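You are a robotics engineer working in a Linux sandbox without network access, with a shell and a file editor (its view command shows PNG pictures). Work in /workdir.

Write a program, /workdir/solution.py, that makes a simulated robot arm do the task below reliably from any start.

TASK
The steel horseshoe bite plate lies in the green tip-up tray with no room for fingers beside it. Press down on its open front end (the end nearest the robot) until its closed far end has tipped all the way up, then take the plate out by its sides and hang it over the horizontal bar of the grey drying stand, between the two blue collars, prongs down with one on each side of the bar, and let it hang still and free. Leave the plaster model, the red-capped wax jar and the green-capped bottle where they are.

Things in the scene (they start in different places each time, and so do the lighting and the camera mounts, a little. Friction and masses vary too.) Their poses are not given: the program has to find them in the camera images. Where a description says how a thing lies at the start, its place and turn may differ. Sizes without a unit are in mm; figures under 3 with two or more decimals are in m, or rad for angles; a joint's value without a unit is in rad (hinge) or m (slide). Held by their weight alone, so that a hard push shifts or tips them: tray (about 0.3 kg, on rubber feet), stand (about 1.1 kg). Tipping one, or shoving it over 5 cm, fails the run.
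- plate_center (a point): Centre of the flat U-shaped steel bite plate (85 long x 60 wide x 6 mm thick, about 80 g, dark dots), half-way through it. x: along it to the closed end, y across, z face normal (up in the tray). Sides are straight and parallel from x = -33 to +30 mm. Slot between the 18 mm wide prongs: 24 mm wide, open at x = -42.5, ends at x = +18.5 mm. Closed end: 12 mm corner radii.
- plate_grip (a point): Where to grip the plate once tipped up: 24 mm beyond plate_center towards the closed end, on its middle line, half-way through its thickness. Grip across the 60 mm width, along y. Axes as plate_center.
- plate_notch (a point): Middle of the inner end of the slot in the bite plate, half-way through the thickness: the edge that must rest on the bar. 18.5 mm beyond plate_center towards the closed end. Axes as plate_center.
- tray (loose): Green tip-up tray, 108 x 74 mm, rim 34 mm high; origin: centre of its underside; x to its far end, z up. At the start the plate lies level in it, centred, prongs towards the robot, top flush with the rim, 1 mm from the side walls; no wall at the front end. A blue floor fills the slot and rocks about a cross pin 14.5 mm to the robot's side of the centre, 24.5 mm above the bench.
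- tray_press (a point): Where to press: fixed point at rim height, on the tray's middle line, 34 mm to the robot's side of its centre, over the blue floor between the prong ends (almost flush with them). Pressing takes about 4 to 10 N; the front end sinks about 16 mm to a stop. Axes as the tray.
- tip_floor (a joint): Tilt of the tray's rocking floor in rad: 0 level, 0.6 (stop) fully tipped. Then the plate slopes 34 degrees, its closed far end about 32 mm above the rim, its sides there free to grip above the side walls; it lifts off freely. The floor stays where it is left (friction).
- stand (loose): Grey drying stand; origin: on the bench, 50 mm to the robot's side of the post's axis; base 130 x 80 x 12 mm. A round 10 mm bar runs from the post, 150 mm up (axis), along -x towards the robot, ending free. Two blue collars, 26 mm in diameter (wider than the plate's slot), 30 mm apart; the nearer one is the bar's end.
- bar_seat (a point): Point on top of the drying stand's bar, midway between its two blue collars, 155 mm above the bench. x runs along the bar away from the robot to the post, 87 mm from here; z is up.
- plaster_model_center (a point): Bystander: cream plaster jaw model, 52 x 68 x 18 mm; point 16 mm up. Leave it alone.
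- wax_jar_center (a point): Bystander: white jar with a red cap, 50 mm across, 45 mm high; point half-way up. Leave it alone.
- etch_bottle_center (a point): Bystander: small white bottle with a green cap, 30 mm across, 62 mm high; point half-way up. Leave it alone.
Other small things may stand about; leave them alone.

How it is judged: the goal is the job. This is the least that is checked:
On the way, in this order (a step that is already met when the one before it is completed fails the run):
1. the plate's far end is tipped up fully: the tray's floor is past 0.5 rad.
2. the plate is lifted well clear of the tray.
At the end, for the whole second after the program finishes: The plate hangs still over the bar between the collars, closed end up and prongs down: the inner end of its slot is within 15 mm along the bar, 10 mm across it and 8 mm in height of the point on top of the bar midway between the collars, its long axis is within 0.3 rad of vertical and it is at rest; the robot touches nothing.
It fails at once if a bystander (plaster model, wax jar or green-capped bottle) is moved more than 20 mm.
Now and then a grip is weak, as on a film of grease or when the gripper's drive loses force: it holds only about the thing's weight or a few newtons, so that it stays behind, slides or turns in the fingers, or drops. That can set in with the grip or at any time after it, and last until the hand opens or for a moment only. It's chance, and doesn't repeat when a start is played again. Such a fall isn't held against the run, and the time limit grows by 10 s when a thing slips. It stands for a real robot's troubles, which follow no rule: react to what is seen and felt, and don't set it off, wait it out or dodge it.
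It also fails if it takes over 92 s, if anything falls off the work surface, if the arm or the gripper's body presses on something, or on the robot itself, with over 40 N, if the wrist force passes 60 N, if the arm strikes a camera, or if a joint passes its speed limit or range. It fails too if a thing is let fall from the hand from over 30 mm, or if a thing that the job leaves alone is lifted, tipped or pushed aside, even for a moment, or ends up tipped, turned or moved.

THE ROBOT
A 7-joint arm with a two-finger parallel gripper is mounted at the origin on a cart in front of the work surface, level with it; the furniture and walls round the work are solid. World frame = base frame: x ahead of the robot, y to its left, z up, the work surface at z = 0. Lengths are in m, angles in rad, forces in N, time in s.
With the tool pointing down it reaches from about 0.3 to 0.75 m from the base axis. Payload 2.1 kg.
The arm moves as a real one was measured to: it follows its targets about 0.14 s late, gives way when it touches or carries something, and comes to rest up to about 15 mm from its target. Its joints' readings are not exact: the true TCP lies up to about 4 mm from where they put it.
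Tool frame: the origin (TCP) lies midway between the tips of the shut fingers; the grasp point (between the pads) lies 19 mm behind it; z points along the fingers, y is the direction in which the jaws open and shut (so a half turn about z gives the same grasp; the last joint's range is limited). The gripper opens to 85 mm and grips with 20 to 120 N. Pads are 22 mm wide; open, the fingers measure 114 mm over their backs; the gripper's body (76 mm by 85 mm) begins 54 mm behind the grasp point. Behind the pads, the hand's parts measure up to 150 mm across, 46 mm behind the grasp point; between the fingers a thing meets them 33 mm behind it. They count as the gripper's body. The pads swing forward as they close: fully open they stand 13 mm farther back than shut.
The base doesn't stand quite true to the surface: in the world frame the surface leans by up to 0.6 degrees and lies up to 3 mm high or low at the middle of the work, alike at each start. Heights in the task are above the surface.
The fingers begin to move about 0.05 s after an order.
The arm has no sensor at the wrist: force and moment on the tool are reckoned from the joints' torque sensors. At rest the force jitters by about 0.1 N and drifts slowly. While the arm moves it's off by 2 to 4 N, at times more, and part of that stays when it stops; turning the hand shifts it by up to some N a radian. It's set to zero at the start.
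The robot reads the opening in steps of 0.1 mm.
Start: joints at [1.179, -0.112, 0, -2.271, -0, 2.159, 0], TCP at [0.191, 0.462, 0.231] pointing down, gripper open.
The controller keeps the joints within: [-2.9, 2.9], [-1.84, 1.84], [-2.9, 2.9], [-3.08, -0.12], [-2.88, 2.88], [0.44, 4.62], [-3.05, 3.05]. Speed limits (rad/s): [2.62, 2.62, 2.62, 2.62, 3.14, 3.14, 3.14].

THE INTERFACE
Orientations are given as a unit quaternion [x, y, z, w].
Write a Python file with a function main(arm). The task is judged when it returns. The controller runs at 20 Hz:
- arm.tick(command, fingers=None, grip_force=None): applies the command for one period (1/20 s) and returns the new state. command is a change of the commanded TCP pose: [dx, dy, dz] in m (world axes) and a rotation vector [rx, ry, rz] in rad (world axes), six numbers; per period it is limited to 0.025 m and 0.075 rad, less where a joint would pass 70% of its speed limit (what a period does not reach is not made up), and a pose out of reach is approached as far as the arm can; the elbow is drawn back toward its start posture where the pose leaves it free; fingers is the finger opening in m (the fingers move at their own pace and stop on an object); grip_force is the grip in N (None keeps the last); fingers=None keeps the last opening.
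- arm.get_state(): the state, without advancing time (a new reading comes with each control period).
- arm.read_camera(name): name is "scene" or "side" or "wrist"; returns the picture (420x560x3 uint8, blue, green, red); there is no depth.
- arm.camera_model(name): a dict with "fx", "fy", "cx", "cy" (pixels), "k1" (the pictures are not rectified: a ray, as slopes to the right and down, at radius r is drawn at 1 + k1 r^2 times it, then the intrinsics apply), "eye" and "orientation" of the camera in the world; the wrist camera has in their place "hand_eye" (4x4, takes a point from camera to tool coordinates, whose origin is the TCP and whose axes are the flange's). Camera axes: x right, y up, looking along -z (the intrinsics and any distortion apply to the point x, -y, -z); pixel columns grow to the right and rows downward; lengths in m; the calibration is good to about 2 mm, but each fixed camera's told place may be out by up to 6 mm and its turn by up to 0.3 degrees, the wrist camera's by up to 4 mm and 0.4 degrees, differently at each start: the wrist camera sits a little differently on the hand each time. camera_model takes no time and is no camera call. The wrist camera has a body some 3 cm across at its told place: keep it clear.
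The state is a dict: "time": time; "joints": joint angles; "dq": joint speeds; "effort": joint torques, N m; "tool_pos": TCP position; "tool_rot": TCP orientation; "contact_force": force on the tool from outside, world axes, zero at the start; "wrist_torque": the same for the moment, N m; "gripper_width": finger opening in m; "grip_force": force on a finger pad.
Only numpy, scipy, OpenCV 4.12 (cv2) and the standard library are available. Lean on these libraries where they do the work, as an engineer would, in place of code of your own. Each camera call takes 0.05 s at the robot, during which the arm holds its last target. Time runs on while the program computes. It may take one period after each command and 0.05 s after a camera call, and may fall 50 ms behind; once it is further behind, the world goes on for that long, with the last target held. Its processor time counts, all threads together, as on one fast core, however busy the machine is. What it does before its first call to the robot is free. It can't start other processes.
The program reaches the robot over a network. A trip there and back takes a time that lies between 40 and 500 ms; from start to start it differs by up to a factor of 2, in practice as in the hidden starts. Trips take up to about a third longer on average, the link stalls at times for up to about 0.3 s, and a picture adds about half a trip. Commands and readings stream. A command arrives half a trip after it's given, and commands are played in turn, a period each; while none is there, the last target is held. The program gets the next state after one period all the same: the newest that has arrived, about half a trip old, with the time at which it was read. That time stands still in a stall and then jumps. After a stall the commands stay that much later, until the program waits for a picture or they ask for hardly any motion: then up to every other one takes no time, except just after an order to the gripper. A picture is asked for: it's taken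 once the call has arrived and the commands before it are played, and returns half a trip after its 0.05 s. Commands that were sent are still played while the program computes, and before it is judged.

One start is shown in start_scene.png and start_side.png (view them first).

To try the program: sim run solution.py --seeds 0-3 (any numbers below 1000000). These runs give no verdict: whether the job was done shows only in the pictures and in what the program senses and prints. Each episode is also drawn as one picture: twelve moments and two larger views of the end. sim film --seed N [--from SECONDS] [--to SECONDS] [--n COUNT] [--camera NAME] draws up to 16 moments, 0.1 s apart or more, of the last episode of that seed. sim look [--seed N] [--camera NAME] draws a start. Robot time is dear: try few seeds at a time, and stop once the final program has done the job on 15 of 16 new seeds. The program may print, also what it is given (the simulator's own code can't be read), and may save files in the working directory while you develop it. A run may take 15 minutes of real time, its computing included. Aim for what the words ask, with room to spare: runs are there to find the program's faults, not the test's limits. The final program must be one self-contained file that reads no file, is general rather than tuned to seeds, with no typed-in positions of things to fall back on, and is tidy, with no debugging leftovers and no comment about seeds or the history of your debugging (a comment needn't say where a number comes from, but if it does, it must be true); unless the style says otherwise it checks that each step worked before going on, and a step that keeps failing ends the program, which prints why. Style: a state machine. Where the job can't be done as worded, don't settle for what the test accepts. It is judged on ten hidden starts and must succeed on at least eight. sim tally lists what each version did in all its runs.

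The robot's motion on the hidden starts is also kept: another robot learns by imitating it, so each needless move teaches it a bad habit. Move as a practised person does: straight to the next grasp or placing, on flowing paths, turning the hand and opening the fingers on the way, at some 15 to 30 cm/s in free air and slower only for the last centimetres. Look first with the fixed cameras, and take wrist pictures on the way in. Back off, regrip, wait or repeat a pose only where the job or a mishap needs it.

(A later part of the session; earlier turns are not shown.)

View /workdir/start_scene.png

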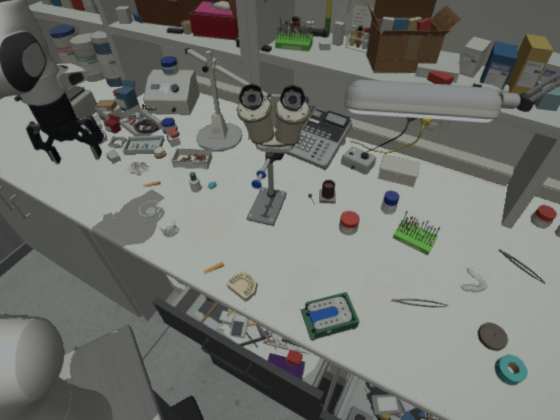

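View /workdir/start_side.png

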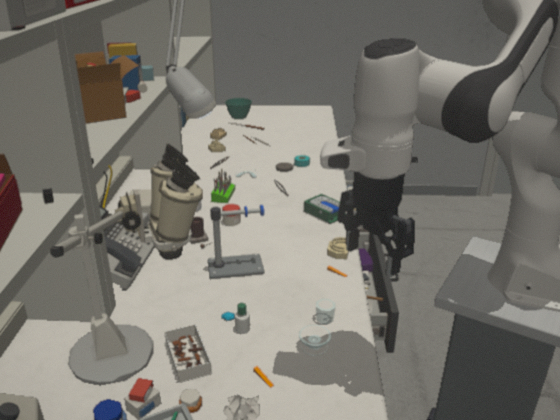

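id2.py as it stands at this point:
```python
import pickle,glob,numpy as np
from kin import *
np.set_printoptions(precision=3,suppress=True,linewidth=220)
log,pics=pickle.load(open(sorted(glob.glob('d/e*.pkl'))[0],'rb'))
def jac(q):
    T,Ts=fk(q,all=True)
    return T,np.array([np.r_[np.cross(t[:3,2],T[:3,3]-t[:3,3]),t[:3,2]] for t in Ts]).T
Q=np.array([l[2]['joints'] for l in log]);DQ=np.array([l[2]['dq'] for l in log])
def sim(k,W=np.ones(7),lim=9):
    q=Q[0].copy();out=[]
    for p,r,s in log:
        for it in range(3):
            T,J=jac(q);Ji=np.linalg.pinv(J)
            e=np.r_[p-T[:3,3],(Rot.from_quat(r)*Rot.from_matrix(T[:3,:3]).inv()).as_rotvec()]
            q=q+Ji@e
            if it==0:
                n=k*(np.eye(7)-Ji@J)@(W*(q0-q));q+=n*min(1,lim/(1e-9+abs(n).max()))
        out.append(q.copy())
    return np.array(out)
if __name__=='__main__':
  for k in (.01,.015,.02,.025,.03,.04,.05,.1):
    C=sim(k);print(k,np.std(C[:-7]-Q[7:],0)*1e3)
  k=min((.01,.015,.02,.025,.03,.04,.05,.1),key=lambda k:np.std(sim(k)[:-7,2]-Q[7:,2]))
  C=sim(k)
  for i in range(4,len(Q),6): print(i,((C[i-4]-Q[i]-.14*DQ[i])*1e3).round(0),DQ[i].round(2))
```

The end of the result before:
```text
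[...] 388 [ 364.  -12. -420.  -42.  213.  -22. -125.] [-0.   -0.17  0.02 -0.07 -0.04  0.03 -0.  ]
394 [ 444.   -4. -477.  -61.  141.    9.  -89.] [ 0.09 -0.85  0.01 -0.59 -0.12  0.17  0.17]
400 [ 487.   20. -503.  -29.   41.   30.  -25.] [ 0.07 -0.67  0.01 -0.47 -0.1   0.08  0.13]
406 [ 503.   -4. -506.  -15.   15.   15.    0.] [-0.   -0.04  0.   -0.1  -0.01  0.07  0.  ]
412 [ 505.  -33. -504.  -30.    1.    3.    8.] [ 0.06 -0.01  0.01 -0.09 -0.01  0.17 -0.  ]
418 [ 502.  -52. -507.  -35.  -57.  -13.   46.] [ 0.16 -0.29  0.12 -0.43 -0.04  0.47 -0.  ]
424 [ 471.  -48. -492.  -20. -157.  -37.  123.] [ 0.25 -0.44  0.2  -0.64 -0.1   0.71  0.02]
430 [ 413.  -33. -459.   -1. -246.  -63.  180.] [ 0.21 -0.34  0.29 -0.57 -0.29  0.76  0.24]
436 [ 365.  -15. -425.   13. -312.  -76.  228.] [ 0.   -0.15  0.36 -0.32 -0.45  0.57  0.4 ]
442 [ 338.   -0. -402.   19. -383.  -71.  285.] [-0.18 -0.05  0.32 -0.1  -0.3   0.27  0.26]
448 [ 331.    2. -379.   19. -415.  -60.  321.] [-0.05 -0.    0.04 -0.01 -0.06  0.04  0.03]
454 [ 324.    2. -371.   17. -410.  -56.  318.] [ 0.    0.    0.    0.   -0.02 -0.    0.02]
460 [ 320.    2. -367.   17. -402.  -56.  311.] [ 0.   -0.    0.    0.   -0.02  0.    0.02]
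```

```bash
cd /workdir; cat > id3.py <<'E'
from id2 import *
from scipy.optimize import least_squares
for W in ([0,0,1,0,0,0,0],[0,0,1,0,1,0,0],[0,1,1,1,1,1,0],[0,1,1,1,0,0,0]):
  for k in (.02,.05,.1,.2):
    C=sim(k,np.array(W));print(W,k,np.std(C[:-7]-Q[7:],0)*1e3)
r=least_squares(lambda x:(sim(1,x)[:-7]-Q[7:]).ravel(),[0,0,.05,0,0,0,0],diff_step=1e-3,max_nfev=10);print(r.x)
C=sim(1,r.x)
for i in range(4,len(Q),6): print(i,((C[i-4]-Q[i]-.14*DQ[i])*1e3).round(0),DQ[i].round(2))
E
python3 id3.py
```

```text
[0, 0, 1, 0, 0, 0, 0] 0.02 [34.456 16.452 40.537 19.112 41.107 15.523 32.036]
[0, 0, 1, 0, 0, 0, 0] 0.05 [21.274 14.448 26.123 18.54  32.423 14.992 27.986]
[0, 0, 1, 0, 0, 0, 0] 0.1 [56.292 13.659 66.456 18.195 52.689 15.446 42.424]
[0, 0, 1, 0, 0, 0, 0] 0.2 [ 87.223  13.349 101.124  18.144  76.765  17.428  59.593]
[0, 0, 1, 0, 1, 0, 0] 0.02 [31.57  16.848 35.145 19.364 24.932 15.832 18.914]
[0, 0, 1, 0, 1, 0, 0] 0.05 [20.512 15.888 24.139 19.081 18.702 15.557 14.016]
[0, 0, 1, 0, 1, 0, 0] 0.1 [46.254 15.582 53.357 19.008 29.421 15.675 21.301]
[0, 0, 1, 0, 1, 0, 0] 0.2 [62.303 15.627 71.134 19.055 37.907 15.942 26.896]
[0, 1, 1, 1, 1, 1, 0] 0.02 [28.344 16.601 30.119 19.254 23.416 15.758 17.883]
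[0, 1, 1, 1, 1, 1, 0] 0.05 [23.932 15.375 27.822 18.88  18.567 15.359 15.313]
[0, 1, 1, 1, 1, 1, 0] 0.1 [49.438 14.769 57.483 18.677 31.311 15.423 24.39 ]
[0, 1, 1, 1, 1, 1, 0] 0.2 [66.104 14.441 76.347 18.567 41.182 15.67  31.345]
[0, 1, 1, 1, 0, 0, 0] 0.02 [30.889 16.196 34.899 19.05  35.54  15.509 28.234]
[0, 1, 1, 1, 0, 0, 0] 0.05 [25.982 14.315 31.025 18.46  34.438 14.994 29.382]
[0, 1, 1, 1, 0, 0, 0] 0.1 [61.103 13.583 71.787 18.143 57.645 15.745 45.984]
[0, 1, 1, 1, 0, 0, 0] 0.2 [ 93.015  13.339 107.311  18.18   82.36   18.251  63.66 ]
[-0.001  0.035  0.033  0.182  0.005 -0.072  0.01 ]
4 [ 0. -1.  0.  0.  0. -1.  0.] [-0.  0. -0.  0. -0.  0. -0.]
10 [  1. -43.   4. -31. -15.   8.   6.] [-0.1  -0.08 -0.06 -0.14 -0.    0.1   0.18]
16 [ 19. -47.  15. -35.  -3.   6.  -2.] [-0.38 -0.6  -0.13 -0.55 -0.24  0.23  0.48]
22 [ 32. -17.  18. -19.  -5.   9.  14.] [-0.54 -0.69 -0.09 -0.54 -0.23  0.21  0.42]
28 [ 22. -12.   6. -10. -22.   9.  31.] [-0.33 -0.3  -0.   -0.24 -0.07  0.13  0.18]
34 [ -8. -28.  14. -17. -23.   9.  32.] [-0.01  0.    0.   -0.02  0.    0.03  0.03]
40 [-11. -28.  12. -19. -13.  11.  25.] [-0.04 -0.    0.04  0.    0.    0.    0.  ]
46 [-11. -27.  12. -18.  -3.  11.  18.] [-0.04 -0.    0.03 -0.   -0.    0.   -0.  ]
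52 [-11. -27.  12. -18.   6.  11.  11.] [-0. -0.  0. -0.  0.  0.  0.]
58 [ -9. -17.  12. -11.  14.  11.   2.] [-0.08  0.   -0.   -0.    0.   -0.    0.  ]
64 [ 10.  36.   5.  32.  24.  -3. -24.] [-0.24  0.14 -0.19  0.08  0.02 -0.   -0.  ]
70 [ 17.  32.  21.  31.  15. -16. -10.] [-0.31  0.66 -0.34  0.55  0.18 -0.15 -0.17]
76 [ 17.   9.  19.  15.   4. -11.  -7.] [-0.3   0.94 -0.26  0.91  0.34 -0.37 -0.14]
82 [ 18.  -6.   4.   8.   9. -13. -14.] [-0.33  0.84 -0.05  0.93  0.27 -0.44 -0.01]
88 [ -1. -10.  12.  10.  18. -20.  -3.] [-0.18  0.43  0.    0.52  0.09 -0.25  0.  ]
94 [ -7.   3.   6.  21.  18. -25.   6.] [-0.1   0.02  0.11  0.06  0.   -0.04  0.  ]
100 [ -9.   4.   7.  23.   8. -26.  13.] [-0.09 -0.    0.1   0.    0.    0.   -0.  ]
106 [ -8.   3.   8.  21.  -1. -25.  18.] [-0.08 -0.    0.09  0.    0.    0.    0.  ]
112 [ -8.   2.   9.  20.  -8. -24.  21.] [-0. -0.  0.  0. -0. -0. -0.]
118 [ -9.   8.   9.  19.  -9. -16.  20.] [-0.08  0.02  0.08  0.   -0.   -0.04  0.  ]
124 [ -6.   1.   4.  19.  16. -14.   4.] [-0.1   0.26  0.11  0.    0.   -0.   -0.  ]
130 [ -6.  -7.   1.  33.  22. -23. -15.] [-0.1   0.29  0.1   0.01  0.06  0.   -0.  ]
136 [ -5.  -2.   0.  24.  26. -26. -19.] [-0.06  0.08  0.06  0.05 -0.   -0.    0.  ]
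142 [ -4.   5.   0.  20.  20. -25. -15.] [-0.04  0.    0.04  0.02  0.   -0.    0.  ]
148 [ -2.   5.  -1.  21.  15. -25. -11.] [-0.04 -0.    0.04 -0.    0.   -0.   -0.  ]
154 [  3.   4.  -5.  21.  10. -24.  -8.] [-0.01 -0.    0.01  0.    0.   -0.   -0.  ]
160 [ -1.   5.  -2.  19.   7. -21.  -5.] [-0.02  0.    0.03 -0.   -0.    0.   -0.  ]
166 [ 1. -1. -2. -3.  5. 11. -5.] [-0.02  0.07  0.03 -0.01 -0.    0.02 -0.  ]
172 [  1. -12.  -3.  -4.   5.   3.  -5.] [-0.01  0.09  0.03 -0.07 -0.    0.14 -0.  ]
178 [  1.  -8.  -2. -10.   2.  12.  -4.] [-0.02 -0.    0.02  0.    0.    0.   -0.  ]
184 [  2.  -8.  -2. -10.  -0.  12.  -2.] [-0.02 -0.    0.02  0.   -0.    0.   -0.  ]
190 [  2.  -8.  -2. -10.  -3.  12.  -1.] [-0.01 -0.    0.01 -0.    0.    0.   -0.  ]
196 [  2.  -9.  -2. -10.  -5.  12.   1.] [-0.  0.  0. -0. -0. -0.  0.]
202 [ 2. -1. -2.  3. -7.  6.  3.] [-0.01  0.    0.01  0.   -0.    0.   -0.  ]
208 [ 2. -1. -2.  3. -9.  7.  4.] [-0.01  0.    0.01 -0.   -0.   -0.    0.  ]
214 [  2.  -0.  -2.   3. -10.   7.   5.] [-0.01 -0.    0.01 -0.   -0.    0.    0.  ]
220 [  2.   8.  -1.  17. -12.   1.   6.] [-0.01  0.    0.01  0.   -0.   -0.   -0.  ]
226 [  1.   7.  -1.  17. -13.   1.   7.] [-0.01  0.    0.01 -0.    0.   -0.   -0.  ]
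232 [  1.   8.  -1.  16. -13.   1.   7.] [-0.    0.    0.01  0.   -0.   -0.   -0.  ]
238 [  3.   8.  -4.  17. -14.   1.  12.] [-0.   -0.    0.02  0.   -0.    0.   -0.  ]
244 [  2.   8.  -2.  17. -14.   1.  13.] [ 0.  0. -0. -0. -0. -0. -0.]
250 [  2.   8.  -1.  17. -14.   1.  13.] [-0. -0.  0. -0. -0.  0.  0.]
256 [  4.   8.  -4.  17. -14.   1.  18.] [ 0.    0.    0.02  0.   -0.    0.   -0.  ]
262 [  4.   8.  -2.  17. -15.   1.  18.] [-0. -0.  0.  0.  0. -0. -0.]
268 [  3.   8.  -2.  17. -15.   1.  18.] [ 0.  0.  0.  0.  0. -0. -0.]
274 [  5.   8.  -3.  17. -14.   1.  14.] [-0.02 -0.   -0.   -0.   -0.   -0.   -0.  ]
280 [  4.   8.  -2.  17. -14.   1.  14.] [ 0.  0.  0.  0. -0.  0. -0.]
286 [  3.   8.  -2.  17. -14.   1.  15.] [-0.  0.  0. -0. -0. -0. -0.]
292 [  4.   7.  -3.  16. -13.   0.  10.] [-0.02  0.   -0.    0.   -0.    0.    0.  ]
298 [  3.   8.  -2.  17. -14.   0.  11.] [ 0.  0.  0. -0. -0.  0.  0.]
304 [  3.   8.  -2.  16. -14.   1.  11.] [ 0. -0. -0. -0. -0.  0.  0.]
310 [  2.   3.  -2.  13. -14.  -5.  12.] [-0.   -0.    0.    0.01 -0.    0.   -0.  ]
316 [  2.   3.  -1.  14. -14.  -5.  12.] [ 0. -0.  0. -0.  0. -0. -0.]
322 [  2.   3.  -1.  14. -14.  -5.  12.] [-0.  0. -0.  0.  0.  0. -0.]
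328 [  1.  -2.  -1.  10. -15. -11.  12.] [-0.    0.    0.    0.01  0.    0.    0.  ]
334 [  1.  -2.  -1.  11. -15. -10.  13.] [ 0.  0.  0.  0.  0.  0. -0.]
340 [  1.  -2.  -1.  11. -15. -10.  13.] [-0. -0.  0. -0. -0.  0. -0.]
346 [  1.   6.  -1.  20. -14. -18.  11.] [-0.01  0.   -0.    0.03 -0.01  0.    0.  ]
352 [  5.  20.  -5.  31. -11. -23.   6.] [-0.04  0.1   0.    0.23 -0.02 -0.11  0.  ]
358 [  7.  12.  -7.  26. -11. -25.   2.] [-0.02  0.12 -0.    0.19 -0.01 -0.07  0.  ]
364 [  5.  10.  -6.  28. -12. -26.   2.] [ 0.    0.01  0.    0.02 -0.   -0.01  0.  ]
370 [  4.  12.  -5.  29. -12. -26.   2.] [ 0.  0. -0.  0. -0. -0. -0.]
376 [  4.  12.  -5.  29. -12. -26.   2.] [-0. -0. -0. -0. -0. -0. -0.]
382 [  3.  11.  -4.  28. -12. -26.   3.] [-0.  0. -0. -0. -0. -0. -0.]
388 [ 14. -48. -11. -50. -10.   9.  15.] [-0.   -0.17  0.02 -0.07 -0.04  0.03 -0.  ]
394 [ 21. -32. -20. -64.  -9.  23.  13.] [ 0.09 -0.85  0.01 -0.59 -0.12  0.17  0.17]
400 [ 14.   9. -17. -29. -16.  32.  15.] [ 0.07 -0.67  0.01 -0.47 -0.1   0.08  0.13]
406 [ 18. -12. -13. -15. -23.  16.  28.] [-0.   -0.04  0.   -0.1  -0.01  0.07  0.  ]
412 [ 12. -38.  -6. -30. -24.   3.  26.] [ 0.06 -0.01  0.01 -0.09 -0.01  0.17 -0.  ]
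418 [ -0. -47. -10. -35. -22. -13.  21.] [ 0.16 -0.29  0.12 -0.43 -0.04  0.47 -0.  ]
424 [-14. -38. -13. -23. -18. -28.  24.] [ 0.25 -0.44  0.2  -0.64 -0.1   0.71  0.02]
430 [-19. -33. -15. -11.   4. -37.   2.] [ 0.21 -0.34  0.29 -0.57 -0.29  0.76  0.24]
436 [-15. -34. -11. -10.  24. -30. -14.] [ 0.   -0.15  0.36 -0.32 -0.45  0.57  0.4 ]
442 [-20. -37.   3. -17.  11.  -7.  -4.] [-0.18 -0.05  0.32 -0.1  -0.3   0.27  0.26]
448 [-19. -40.  18. -22. -11.   8.  24.] [-0.05 -0.    0.04 -0.01 -0.06  0.04  0.03]
454 [-17. -39.  15. -22. -18.  10.  30.] [ 0.    0.    0.    0.   -0.02 -0.    0.02]
460 [-12. -38.   9. -22. -22.   9.  32.] [ 0.   -0.    0.    0.   -0.02  0.    0.02]
```

```bash
cd /workdir; cat > id4.py <<'E'
from id2 import *
C=sim(1,np.array([-0.001,0.035,0.033,0.182,0.005,-0.072,0.01]))
def jacf(q,L):
    T,Ts=fk(q,L,all=True)
    return np.array([np.r_[np.cross(t[:3,2],T[:3,3]-t[:3,3]),t[:3,2]] for t in Ts]).T
for kx in (400,750):
 print(kx)
 for i in list(range(4,200,5))+list(range(200,340,16))+list(range(340,len(Q),5)):
    J=jacf(Q[i],.107);Kp=J.T@np.diag([kx]*3+[15]*3)@J+np.diag([40,30,50,25,35,25,10]);Kd=J.T@np.diag([37]*3+[2]*3)@J+np.diag([4,6,5,5,3,2,1])
    print(i,(Kp@((C[i-4]+C[i-3])/2-Q[i])-Kd@DQ[i]).round(2),DQ[i].round(2))
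E
python3 id4.py
```

```text
400
4 [-0.07 -0.15 -0.07  0.04  0.   -0.01  0.03] [-0.  0. -0.  0. -0.  0. -0.]
9 [-1.47 -3.21 -1.21 -0.4  -0.53  0.54  0.39] [-0.06 -0.03 -0.05 -0.07  0.    0.04  0.12]
14 [-1.1  -4.7  -0.58 -0.41 -1.02  0.48  0.25] [-0.28 -0.44 -0.12 -0.45 -0.18  0.22  0.42]
19 [-0.04 -2.3   0.78 -0.6  -0.97  0.48  0.19] [-0.5  -0.73 -0.13 -0.61 -0.27  0.23  0.49]
24 [ 0.57 -0.54  1.2  -0.31 -1.01  0.53  0.27] [-0.51 -0.58 -0.06 -0.45 -0.18  0.19  0.34]
29 [ 0.49 -0.75  0.78  0.05 -1.09  0.55  0.42] [-0.26 -0.23  0.   -0.19 -0.04  0.11  0.13]
34 [-0.33 -1.86  0.95  0.06 -0.89  0.55  0.5 ] [-0.01  0.    0.   -0.02  0.    0.03  0.03]
39 [-0.75 -1.79  0.65 -0.07 -0.5   0.53  0.51] [-0.03 -0.    0.04 -0.    0.    0.   -0.  ]
44 [-0.62 -1.77  0.62 -0.08 -0.18  0.53  0.43] [-0.04  0.    0.04 -0.    0.    0.   -0.  ]
49 [-0.59 -1.76  0.58 -0.07  0.13  0.53  0.38] [-0.03 -0.    0.03 -0.   -0.    0.    0.  ]
54 [-0.63 -1.73  0.58 -0.07  0.41  0.53  0.33] [-0.01  0.    0.01  0.    0.   -0.   -0.  ]
59 [-1.12 -0.57 -0.57  0.29  0.72  0.38  0.2 ] [-0.11  0.    0.    0.    0.   -0.    0.  ]
64 [-1.08  1.78 -1.65  2.13  0.93  0.12 -0.36] [-0.24  0.14 -0.19  0.08  0.02 -0.   -0.  ]
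69 [-0.62  1.79 -1.    2.11  0.91 -0.44 -0.41] [-0.31  0.58 -0.34  0.47  0.15 -0.11 -0.16]
74 [-0.1   0.8  -0.29  1.6   0.88 -0.5  -0.43] [-0.3   0.89 -0.31  0.82  0.3  -0.3  -0.16]
79 [ 0.2  -0.5   0.18  1.3   0.94 -0.56 -0.42] [-0.32  0.94 -0.16  0.98  0.34 -0.44 -0.08]
84 [ 0.35 -1.75  0.2   1.24  1.08 -0.58 -0.31] [-0.3   0.73  0.    0.84  0.21 -0.4  -0.  ]
89 [ 0.49 -2.27  1.46  1.45  1.2  -0.53 -0.02] [-0.16  0.35  0.03  0.43  0.06 -0.21 -0.  ]
94 [-0.36 -1.16  0.51  1.57  0.99 -0.49  0.25] [-0.1   0.02  0.11  0.06  0.   -0.04  0.  ]
99 [-0.7  -0.94  0.24  1.56  0.6  -0.49  0.35] [-0.09 -0.    0.1   0.01 -0.    0.    0.  ]
104 [-0.51 -1.11  0.33  1.65  0.28 -0.45  0.4 ] [-0.09 -0.    0.09  0.   -0.    0.    0.  ]
109 [-0.49 -1.21  0.34  1.65 -0.03 -0.43  0.43] [-0.08  0.    0.08  0.    0.   -0.    0.01]
114 [-0.56 -1.18  0.37  1.58 -0.29 -0.44  0.43] [-0.02  0.    0.03  0.   -0.    0.    0.01]
119 [-0.64  1.31  0.3   0.01 -0.06 -0.5   0.4 ] [-0.08  0.05  0.08  0.    0.   -0.04 -0.  ]
124 [-0.53  1.16  0.33 -0.16  1.05 -0.44  0.18] [-0.1   0.26  0.11  0.    0.   -0.   -0.  ]
129 [-0.54 -1.73  0.1   2.25  1.27 -0.03 -0.2 ] [-0.1   0.31  0.1   0.    0.07  0.   -0.  ]
134 [-0.34 -2.73  0.04  2.73  1.35 -0.12 -0.32] [-0.07  0.16  0.08  0.06  0.01  0.    0.  ]
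139 [-0.25 -1.07 -0.    1.6   1.16 -0.49 -0.26] [-0.05  0.    0.05  0.03  0.   -0.    0.  ]
144 [-0.22 -0.86 -0.11  1.43  0.93 -0.53 -0.21] [-0.04  0.    0.04  0.   -0.    0.    0.  ]
149 [-0.19 -0.92 -0.21  1.49  0.72 -0.49 -0.17] [-0.04 -0.    0.04 -0.    0.    0.    0.  ]
154 [ 0.08 -0.94 -0.49  1.49  0.52 -0.47 -0.13] [-0.01 -0.    0.01  0.    0.   -0.   -0.  ]
159 [-0.13 -0.79 -0.29  1.37  0.39 -0.43 -0.1 ] [-0.01 -0.    0.02 -0.   -0.   -0.    0.  ]
164 [-0.    0.82 -0.3  -0.29  0.29  0.04 -0.08] [-0.02  0.04  0.03 -0.    0.    0.    0.  ]
169 [ 0.08  0.05 -0.29 -0.36  0.3   0.47 -0.09] [-0.02  0.1   0.03 -0.07  0.    0.15 -0.  ]
174 [-0.06 -1.39 -0.42  0.48  0.26  0.51 -0.1 ] [-0.01  0.06  0.02 -0.04  0.    0.09  0.  ]
179 [ 0.04 -0.89 -0.38  0.1   0.14  0.45 -0.07] [-0.02  0.    0.02  0.   -0.    0.01 -0.  ]
184 [ 0.1  -0.86 -0.37  0.08  0.03  0.45 -0.06] [-0.02 -0.    0.02  0.   -0.    0.   -0.  ]
189 [ 0.1  -0.84 -0.39  0.06 -0.06  0.44 -0.04] [-0.01 -0.    0.01  0.   -0.    0.   -0.  ]
194 [ 0.18 -0.85 -0.48  0.06 -0.16  0.45 -0.03] [-0.  0. -0.  0.  0.  0.  0.]
199 [ 0.07 -0.75 -0.41  0.58 -0.23  0.45 -0.01] [-0.01 -0.    0.01 -0.   -0.    0.    0.  ]
200 [ 0.05 -0.71 -0.44  0.75 -0.25  0.45 -0.01] [-0.01 -0.    0.01  0.   -0.    0.    0.  ]
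216 [ 0.07 -0.67 -0.47  1.01 -0.45  0.46  0.03] [-0.01 -0.    0.01 -0.    0.    0.    0.  ]
232 [ 0.06 -0.54 -0.49  1.46 -0.56  0.46  0.06] [-0.    0.    0.01  0.   -0.   -0.   -0.  ]
248 [ 0.09 -0.5  -0.47  1.46 -0.55  0.46  0.19] [-0. -0. -0. -0. -0.  0.  0.]
264 [ 0.16 -0.48 -0.55  1.46 -0.54  0.46  0.31] [ 0.  0. -0.  0. -0.  0. -0.]
280 [ 0.23 -0.47 -0.49  1.42 -0.54  0.43  0.22] [ 0.  0.  0.  0. -0.  0. -0.]
296 [ 0.26 -0.49 -0.47  1.41 -0.55  0.42  0.13] [-0.  0. -0. -0. -0. -0.  0.]
312 [ 0.16 -0.96 -0.46  1.39 -0.56  0.21  0.15] [-0.  0. -0.  0. -0. -0.  0.]
328 [ 0.07 -1.44 -0.5   1.38 -0.57  0.    0.17] [-0.    0.    0.    0.01  0.    0.    0.  ]
340 [ 0.07 -1.45 -0.48  1.44 -0.57  0.02  0.18] [-0. -0.  0. -0. -0.  0. -0.]
345 [-0.05 -1.11 -0.6   1.69 -0.56 -0.09  0.16] [-0.01 -0.   -0.    0.02 -0.01 -0.   -0.  ]
350 [-0.25  0.49 -0.94  1.65 -0.54 -0.55  0.08] [-0.03  0.06  0.    0.16 -0.02 -0.07  0.  ]
355 [ 0.09  0.25 -0.85  1.26 -0.52 -0.58 -0.03] [-0.03  0.14 -0.    0.25 -0.02 -0.11  0.  ]
360 [ 0.27 -0.48 -0.72  1.27 -0.53 -0.56 -0.06] [-0.01  0.08  0.    0.11 -0.   -0.04 -0.  ]
365 [ 0.16 -0.36 -0.74  1.53 -0.53 -0.52 -0.05] [-0.    0.    0.    0.01 -0.   -0.01  0.  ]
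370 [ 0.13 -0.31 -0.71  1.51 -0.54 -0.52 -0.04] [ 0.  0. -0.  0. -0. -0. -0.]
375 [ 0.13 -0.29 -0.67  1.5  -0.54 -0.52 -0.04] [ 0. -0. -0. -0. -0.  0.  0.]
380 [ 0.11 -0.3  -0.66  1.51 -0.54 -0.52 -0.04] [-0.  0.  0.  0. -0.  0.  0.]
385 [ 0.63 -3.34 -0.33  1.62 -0.55 -0.06  0.03] [-0.   -0.    0.    0.   -0.01  0.   -0.  ]
390 [ 2.56 -7.1   0.11  0.05 -0.62  0.42  0.37] [ 0.   -0.43  0.04 -0.29 -0.07  0.15  0.05]
395 [ 2.25 -2.51 -0.31 -1.31 -0.82  0.27  0.38] [ 0.11 -0.89  0.01 -0.61 -0.13  0.16  0.18]
400 [ 0.92  1.97 -1.14 -1.93 -0.95  0.33  0.4 ] [ 0.07 -0.67  0.01 -0.47 -0.1   0.08  0.13]
405 [ 1.25  0.38 -0.69 -0.71 -0.99  0.5   0.43] [-0.   -0.12 -0.   -0.15 -0.01  0.07  0.  ]
410 [ 2.   -2.42  0.26 -0.02 -1.    0.55  0.34] [ 0.02 -0.    0.   -0.06 -0.    0.1  -0.  ]
415 [ 2.19 -4.23  1.   -0.48 -1.03  0.49  0.27] [ 0.1  -0.13  0.07 -0.24 -0.02  0.31 -0.  ]
420 [ 1.45 -3.5   0.56 -0.78 -1.04  0.44  0.35] [ 0.19 -0.37  0.15 -0.53 -0.05  0.56 -0.  ]
425 [ 0.55 -2.4   0.05 -0.73 -0.95  0.42  0.59] [ 0.25 -0.44  0.21 -0.65 -0.12  0.73  0.06]
430 [-0.21 -1.91 -0.23 -0.37 -0.71  0.41  0.55] [ 0.21 -0.34  0.29 -0.57 -0.29  0.76  0.24]
435 [-0.58 -1.95 -0.21 -0.03 -0.44  0.41  0.48] [ 0.   -0.18  0.38 -0.37 -0.45  0.62  0.39]
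440 [-2.24 -2.31 -0.16  0.05 -0.37  0.45  0.39] [-0.12 -0.07  0.35 -0.16 -0.38  0.36  0.35]
445 [-1.21 -2.41  0.08 -0.01 -0.59  0.52  0.4 ] [-0.14 -0.03  0.19 -0.05 -0.16  0.13  0.13]
450 [-0.58 -2.46  0.55 -0.18 -0.87  0.58  0.46] [-0.01 -0.    0.    0.   -0.03  0.01  0.  ]
455 [-0.46 -2.45  0.17 -0.13 -0.99  0.57  0.49] [-0.   -0.    0.   -0.   -0.02 -0.    0.02]
460 [-0.32 -2.41 -0.15 -0.13 -1.1   0.54  0.5 ] [ 0.   -0.    0.    0.   -0.02  0.    0.02]
465 [-0.17 -2.4  -0.46 -0.08 -1.2   0.53  0.52] [-0.    0.   -0.    0.   -0.02 -0.    0.02]
750
4 [-0.12 -0.24 -0.12  0.09 -0.   -0.01  0.03] [-0.  0. -0.  0. -0.  0. -0.]
9 [-3.22 -4.39 -2.99 -0.73 -0.67  0.22  0.39] [-0.06 -0.03 -0.05 -0.07  0.    0.04  0.12]
14 [-4.96 -8.05 -4.46 -1.13 -1.3  -0.33  0.25] [-0.28 -0.44 -0.12 -0.45 -0.18  0.22  0.42]
19 [-4.08 -5.36 -3.24 -1.81 -1.2  -0.5   0.19] [-0.5  -0.73 -0.13 -0.61 -0.27  0.23  0.49]
24 [-2.01 -2.12 -1.31 -1.3  -1.12 -0.16  0.27] [-0.51 -0.58 -0.06 -0.45 -0.18  0.19  0.34]
29 [-0.32 -1.43  0.02 -0.31 -1.11  0.29  0.42] [-0.26 -0.23  0.   -0.19 -0.04  0.11  0.13]
34 [-0.16 -2.4   1.14  0.06 -0.89  0.49  0.5 ] [-0.01  0.    0.   -0.02  0.    0.03  0.03]
39 [-0.67 -2.35  0.75 -0.01 -0.5   0.48  0.51] [-0.03 -0.    0.04 -0.    0.    0.   -0.  ]
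44 [-0.55 -2.32  0.71 -0.04 -0.18  0.48  0.43] [-0.04  0.    0.04 -0.    0.    0.   -0.  ]
49 [-0.52 -2.3   0.68 -0.02  0.14  0.48  0.38] [-0.03 -0.    0.03 -0.   -0.    0.    0.  ]
54 [-0.57 -2.27  0.65 -0.01  0.41  0.48  0.33] [-0.01  0.    0.01  0.    0.   -0.   -0.  ]
59 [-2.06 -0.78 -1.48  0.5   0.68  0.36  0.2 ] [-0.11  0.    0.    0.    0.   -0.    0.  ]
64 [-3.9   2.39 -4.42  3.4   0.83  0.43 -0.36] [-0.24  0.14 -0.19  0.08  0.02 -0.   -0.  ]
69 [-4.6   3.12 -5.03  4.78  0.76  0.37 -0.41] [-0.31  0.58 -0.34  0.47  0.15 -0.11 -0.16]
74 [-4.42  2.66 -4.8   4.97  0.67  0.76 -0.43] [-0.3   0.89 -0.31  0.82  0.3  -0.3  -0.16]
79 [-3.55  1.22 -3.66  4.54  0.7   0.9  -0.42] [-0.32  0.94 -0.16  0.98  0.34 -0.44 -0.08]
84 [-2.03 -1.02 -2.11  3.78  0.91  0.64 -0.31] [-0.3   0.73  0.    0.84  0.21 -0.4  -0.  ]
89 [ 0.15 -2.9   1.09  3.28  1.18  0.16 -0.02] [-0.16  0.35  0.03  0.43  0.06 -0.21 -0.  ]
94 [ 0.01 -2.32  0.77  2.83  1.04 -0.18  0.25] [-0.1   0.02  0.11  0.06  0.   -0.04  0.  ]
99 [-0.66 -1.93  0.21  2.57  0.61 -0.24  0.35] [-0.09 -0.    0.1   0.01 -0.    0.    0.  ]
104 [-0.44 -2.23  0.34  2.72  0.3  -0.2   0.4 ] [-0.09 -0.    0.09  0.   -0.    0.    0.  ]
109 [-0.39 -2.4   0.36  2.75 -0.01 -0.18  0.43] [-0.08  0.    0.08  0.    0.   -0.    0.01]
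114 [-0.47 -2.36  0.4   2.63 -0.27 -0.21  0.43] [-0.02  0.    0.03  0.   -0.    0.    0.01]
119 [-0.68  2.72  0.32 -0.76 -0.06 -0.56  0.4 ] [-0.08  0.05  0.08  0.    0.   -0.04 -0.  ]
124 [-0.55  5.57  0.5  -2.93  1.04 -0.78  0.18] [-0.1   0.26  0.11  0.    0.   -0.   -0.  ]
129 [-0.66  1.36  0.1   0.66  1.25 -0.1  -0.2 ] [-0.1   0.31  0.1   0.    0.07  0.   -0.  ]
134 [-0.47 -3.05 -0.1   3.54  1.35  0.19 -0.32] [-0.07  0.16  0.08  0.06  0.01  0.    0.  ]
139 [-0.34 -2.42 -0.13  2.87  1.16 -0.19 -0.26] [-0.05  0.    0.05  0.03  0.   -0.    0.  ]
144 [-0.34 -1.84 -0.24  2.34  0.93 -0.31 -0.21] [-0.04  0.    0.04  0.   -0.    0.    0.  ]
149 [-0.32 -1.92 -0.35  2.41  0.72 -0.27 -0.17] [-0.04 -0.    0.04 -0.    0.    0.    0.  ]
154 [-0.04 -1.98 -0.62  2.45  0.52 -0.25 -0.13] [-0.01 -0.    0.01  0.    0.   -0.   -0.  ]
159 [-0.25 -1.68 -0.42  2.21  0.39 -0.23 -0.1 ] [-0.01 -0.    0.02 -0.   -0.   -0.    0.  ]
164 [-0.04  1.93 -0.33 -0.95  0.28 -0.03 -0.08] [-0.02  0.04  0.03 -0.    0.    0.    0.  ]
169 [ 0.14  2.18 -0.21 -1.9   0.29  0.21 -0.09] [-0.02  0.1   0.03 -0.07  0.    0.15 -0.  ]
174 [-0.13 -1.   -0.49  0.11  0.24  0.42 -0.1 ] [-0.01  0.06  0.02 -0.04  0.    0.09  0.  ]
179 [-0.11 -1.29 -0.52  0.28  0.13  0.45 -0.07] [-0.02  0.    0.02  0.   -0.    0.01 -0.  ]
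184 [ 0.01 -1.26 -0.46  0.24  0.03  0.45 -0.06] [-0.02 -0.    0.02  0.   -0.    0.   -0.  ]
189 [-0.   -1.23 -0.48  0.22 -0.07  0.44 -0.04] [-0.01 -0.    0.01  0.   -0.    0.   -0.  ]
194 [ 0.07 -1.24 -0.58  0.21 -0.17  0.44 -0.03] [-0.  0. -0.  0.  0.  0.  0.]
199 [-0.06 -1.21 -0.53  0.97 -0.23  0.54 -0.01] [-0.01 -0.    0.01 -0.   -0.    0.    0.  ]
200 [-0.09 -1.2  -0.57  1.23 -0.25  0.57 -0.01] [-0.01 -0.    0.01  0.   -0.    0.    0.  ]
216 [-0.07 -1.18 -0.6   1.6  -0.45  0.62  0.03] [-0.01 -0.    0.01 -0.    0.    0.    0.  ]
232 [-0.08 -1.08 -0.61  2.24 -0.56  0.7   0.06] [-0.    0.    0.01  0.   -0.   -0.   -0.  ]
248 [-0.   -1.03 -0.55  2.25 -0.55  0.71  0.19] [-0. -0. -0. -0. -0.  0.  0.]
264 [ 0.13 -1.   -0.57  2.25 -0.53  0.71  0.31] [ 0.  0. -0.  0. -0.  0. -0.]
280 [ 0.22 -0.99 -0.5   2.19 -0.53  0.68  0.22] [ 0.  0.  0.  0. -0.  0. -0.]
296 [ 0.21 -1.   -0.51  2.17 -0.54  0.66  0.13] [-0.  0. -0. -0. -0. -0.  0.]
312 [ 0.08 -1.84 -0.53  2.29 -0.55  0.45  0.15] [-0.  0. -0.  0. -0. -0.  0.]
328 [-0.04 -2.73 -0.58  2.46 -0.57  0.24  0.17] [-0.    0.    0.    0.01  0.    0.    0.  ]
340 [-0.04 -2.64 -0.56  2.42 -0.56  0.23  0.18] [-0. -0.  0. -0. -0.  0. -0.]
345 [-0.35 -2.36 -0.86  2.93 -0.57  0.22  0.16] [-0.01 -0.   -0.    0.02 -0.01 -0.   -0.  ]
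350 [-1.06 -0.36 -1.69  3.29 -0.59  0.03  0.08] [-0.03  0.06  0.    0.16 -0.02 -0.07  0.  ]
355 [-0.69 -0.18 -1.56  2.7  -0.57  0.01 -0.03] [-0.03  0.14 -0.    0.25 -0.02 -0.11  0.  ]
360 [-0.04 -1.04 -1.    2.22 -0.55 -0.22 -0.06] [-0.01  0.08  0.    0.11 -0.   -0.04 -0.  ]
365 [-0.09 -1.11 -0.96  2.39 -0.54 -0.27 -0.05] [-0.    0.    0.    0.01 -0.   -0.01  0.  ]
370 [-0.11 -1.   -0.93  2.32 -0.55 -0.28 -0.04] [ 0.  0. -0.  0. -0. -0. -0.]
375 [-0.11 -0.98 -0.88  2.31 -0.55 -0.28 -0.04] [ 0. -0. -0. -0. -0.  0.  0.]
380 [-0.13 -0.99 -0.86  2.31 -0.55 -0.28 -0.04] [-0.  0.  0.  0. -0.  0.  0.]
385 [ 0.77 -5.83 -0.15  3.12 -0.51  0.12  0.03] [-0.   -0.    0.    0.   -0.01  0.   -0.  ]
390 [  4.29 -15.42   1.84   3.37  -0.42   0.23   0.37] [ 0.   -0.43  0.04 -0.29 -0.07  0.15  0.05]
395 [  4.62 -11.17   2.02   1.38  -0.59  -0.23   0.38] [ 0.11 -0.89  0.01 -0.61 -0.13  0.16  0.18]
400 [ 1.93 -1.29 -0.15 -1.8  -0.86 -0.22  0.4 ] [ 0.07 -0.67  0.01 -0.47 -0.1   0.08  0.13]
405 [ 1.62  0.61 -0.33 -1.57 -0.96  0.19  0.43] [-0.   -0.12 -0.   -0.15 -0.01  0.07  0.  ]
410 [ 3.16 -3.25  1.41 -0.08 -0.9   0.37  0.34] [ 0.02 -0.    0.   -0.06 -0.    0.1  -0.  ]
415 [ 5.18 -6.42  3.97 -0.74 -0.81  0.03  0.27] [ 0.1  -0.13  0.07 -0.24 -0.02  0.31 -0.  ]
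420 [ 5.66 -6.02  4.77 -1.85 -0.84 -0.27  0.35] [ 0.19 -0.37  0.15 -0.53 -0.05  0.56 -0.  ]
425 [ 5.17 -4.3   4.68 -2.52 -0.92 -0.29  0.59] [ 0.25 -0.44  0.21 -0.65 -0.12  0.73  0.06]
430 [ 3.95 -3.14  3.92 -2.08 -0.91 -0.01  0.55] [ 0.21 -0.34  0.29 -0.57 -0.29  0.76  0.24]
435 [ 2.52 -2.83  2.84 -1.07 -0.76  0.36  0.48] [ 0.   -0.18  0.38 -0.37 -0.45  0.62  0.39]
440 [-0.81 -3.12  1.15 -0.31 -0.57  0.56  0.39] [-0.12 -0.07  0.35 -0.16 -0.38  0.36  0.35]
445 [-0.86 -3.2   0.31 -0.05 -0.64  0.65  0.4 ] [-0.14 -0.03  0.19 -0.05 -0.16  0.13  0.13]
450 [-0.43 -3.26  0.57 -0.13 -0.89  0.7   0.46] [-0.01 -0.    0.    0.   -0.03  0.01  0.  ]
455 [-0.3  -3.25  0.2  -0.07 -1.    0.7   0.49] [-0.   -0.    0.   -0.   -0.02 -0.    0.02]
460 [-0.21 -3.22 -0.17 -0.05 -1.1   0.66  0.5 ] [ 0.   -0.    0.    0.   -0.02  0.    0.02]
465 [-0.11 -3.21 -0.53  0.   -1.2   0.65  0.52] [-0.    0.   -0.    0.   -0.02 -0.    0.02]
```

```bash
cd /workdir; cat > m1.py <<'E'
import pickle,glob,cv2,numpy as np
from scipy.spatial.transform import Rotation as Rot
log,pics=pickle.load(open(sorted(glob.glob('d/e*.pkl'))[0],'rb'))
W=[p for p in pics if p[0]=='wrist']
_,im,m,s=W[5]
T=np.eye(4);T[:3,:3]=Rot.from_quat(s['tool_rot']).as_matrix();T[:3,3]=s['tool_pos'];T=T@m['hand_eye']
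g=np.arange(-70,70,.15)/1e3;X,Y=np.meshgrid(g,g[100:-100])
P=Rot.from_euler('z',-.315).apply(np.c_[X.ravel(),-Y.ravel(),0*X.ravel()])+[.607,.03,.034]
c=(P-T[:3,3])@T[:3,:3];x=c[:,0]/-c[:,2];y=c[:,1]/c[:,2];f=1+m['k1']*(x*x+y*y)
o=cv2.remap(im,(m['cx']+m['fx']*x*f).reshape(X.shape).astype('f'),(m['cy']+m['fy']*y*f).reshape(X.shape).astype('f'),cv2.INTER_CUBIC)
cv2.imwrite('z.png',cv2.convertScaleAbs(o,alpha=2))
D=[pickle.load(open(f,'rb')) for f in sorted(glob.glob('d/p*.pkl'))]
cv2.imwrite('w.png',np.vstack([np.hstack([cv2.resize(cv2.convertScaleAbs(np.hstack([d['wrist'][250:340,130:215],d['wrist'][250:340,350:435]]),alpha=1.6),None,fx=3,fy=3,interpolation=cv2.INTER_NEAREST) for d in D[i:i+3]]) for i in range(0,12,3)]))
for d in D: print(d['wrist_m']['hand_eye'][:3,3],d['wrist_m']['hand_eye'][0,:3])
E
python3 m1.py
```

View /workdir/z.png

View /workdir/w.png

```text
[-0.07384569  0.0029837  -0.14413231] [-6.98137145e-04 -9.57624776e-01 -2.88017882e-01]
[-0.07384534  0.00297744 -0.14413929] [-6.98137145e-04 -9.57624776e-01 -2.88017882e-01]
[-0.07384036  0.00297264 -0.14414631] [-6.98137145e-04 -9.57624776e-01 -2.88017882e-01]
[-0.0738421   0.00298072 -0.14413688] [-6.98137145e-04 -9.57624776e-01 -2.88017882e-01]
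[-0.07383993  0.00297681 -0.14414193] [-6.98137145e-04 -9.57624776e-01 -2.88017882e-01]
[-0.0738479   0.00297622 -0.14413969] [-6.98137145e-04 -9.57624776e-01 -2.88017882e-01]
[-0.07384428  0.00297853 -0.14413849] [-6.98137145e-04 -9.57624776e-01 -2.88017882e-01]
[-0.07384541  0.00297186 -0.14414534] [-6.98137145e-04 -9.57624776e-01 -2.88017882e-01]
[-0.07383775  0.00297227 -0.14414764] [-6.98137145e-04 -9.57624776e-01 -2.88017882e-01]
[-0.07385164  0.002974   -0.14414073] [-6.98137145e-04 -9.57624776e-01 -2.88017882e-01]
[-0.07384735  0.00298039 -0.14413533] [-6.98137145e-04 -9.57624776e-01 -2.88017882e-01]
[-0.07384265  0.0029673  -0.14415125] [-6.98137145e-04 -9.57624776e-01 -2.88017882e-01]
```

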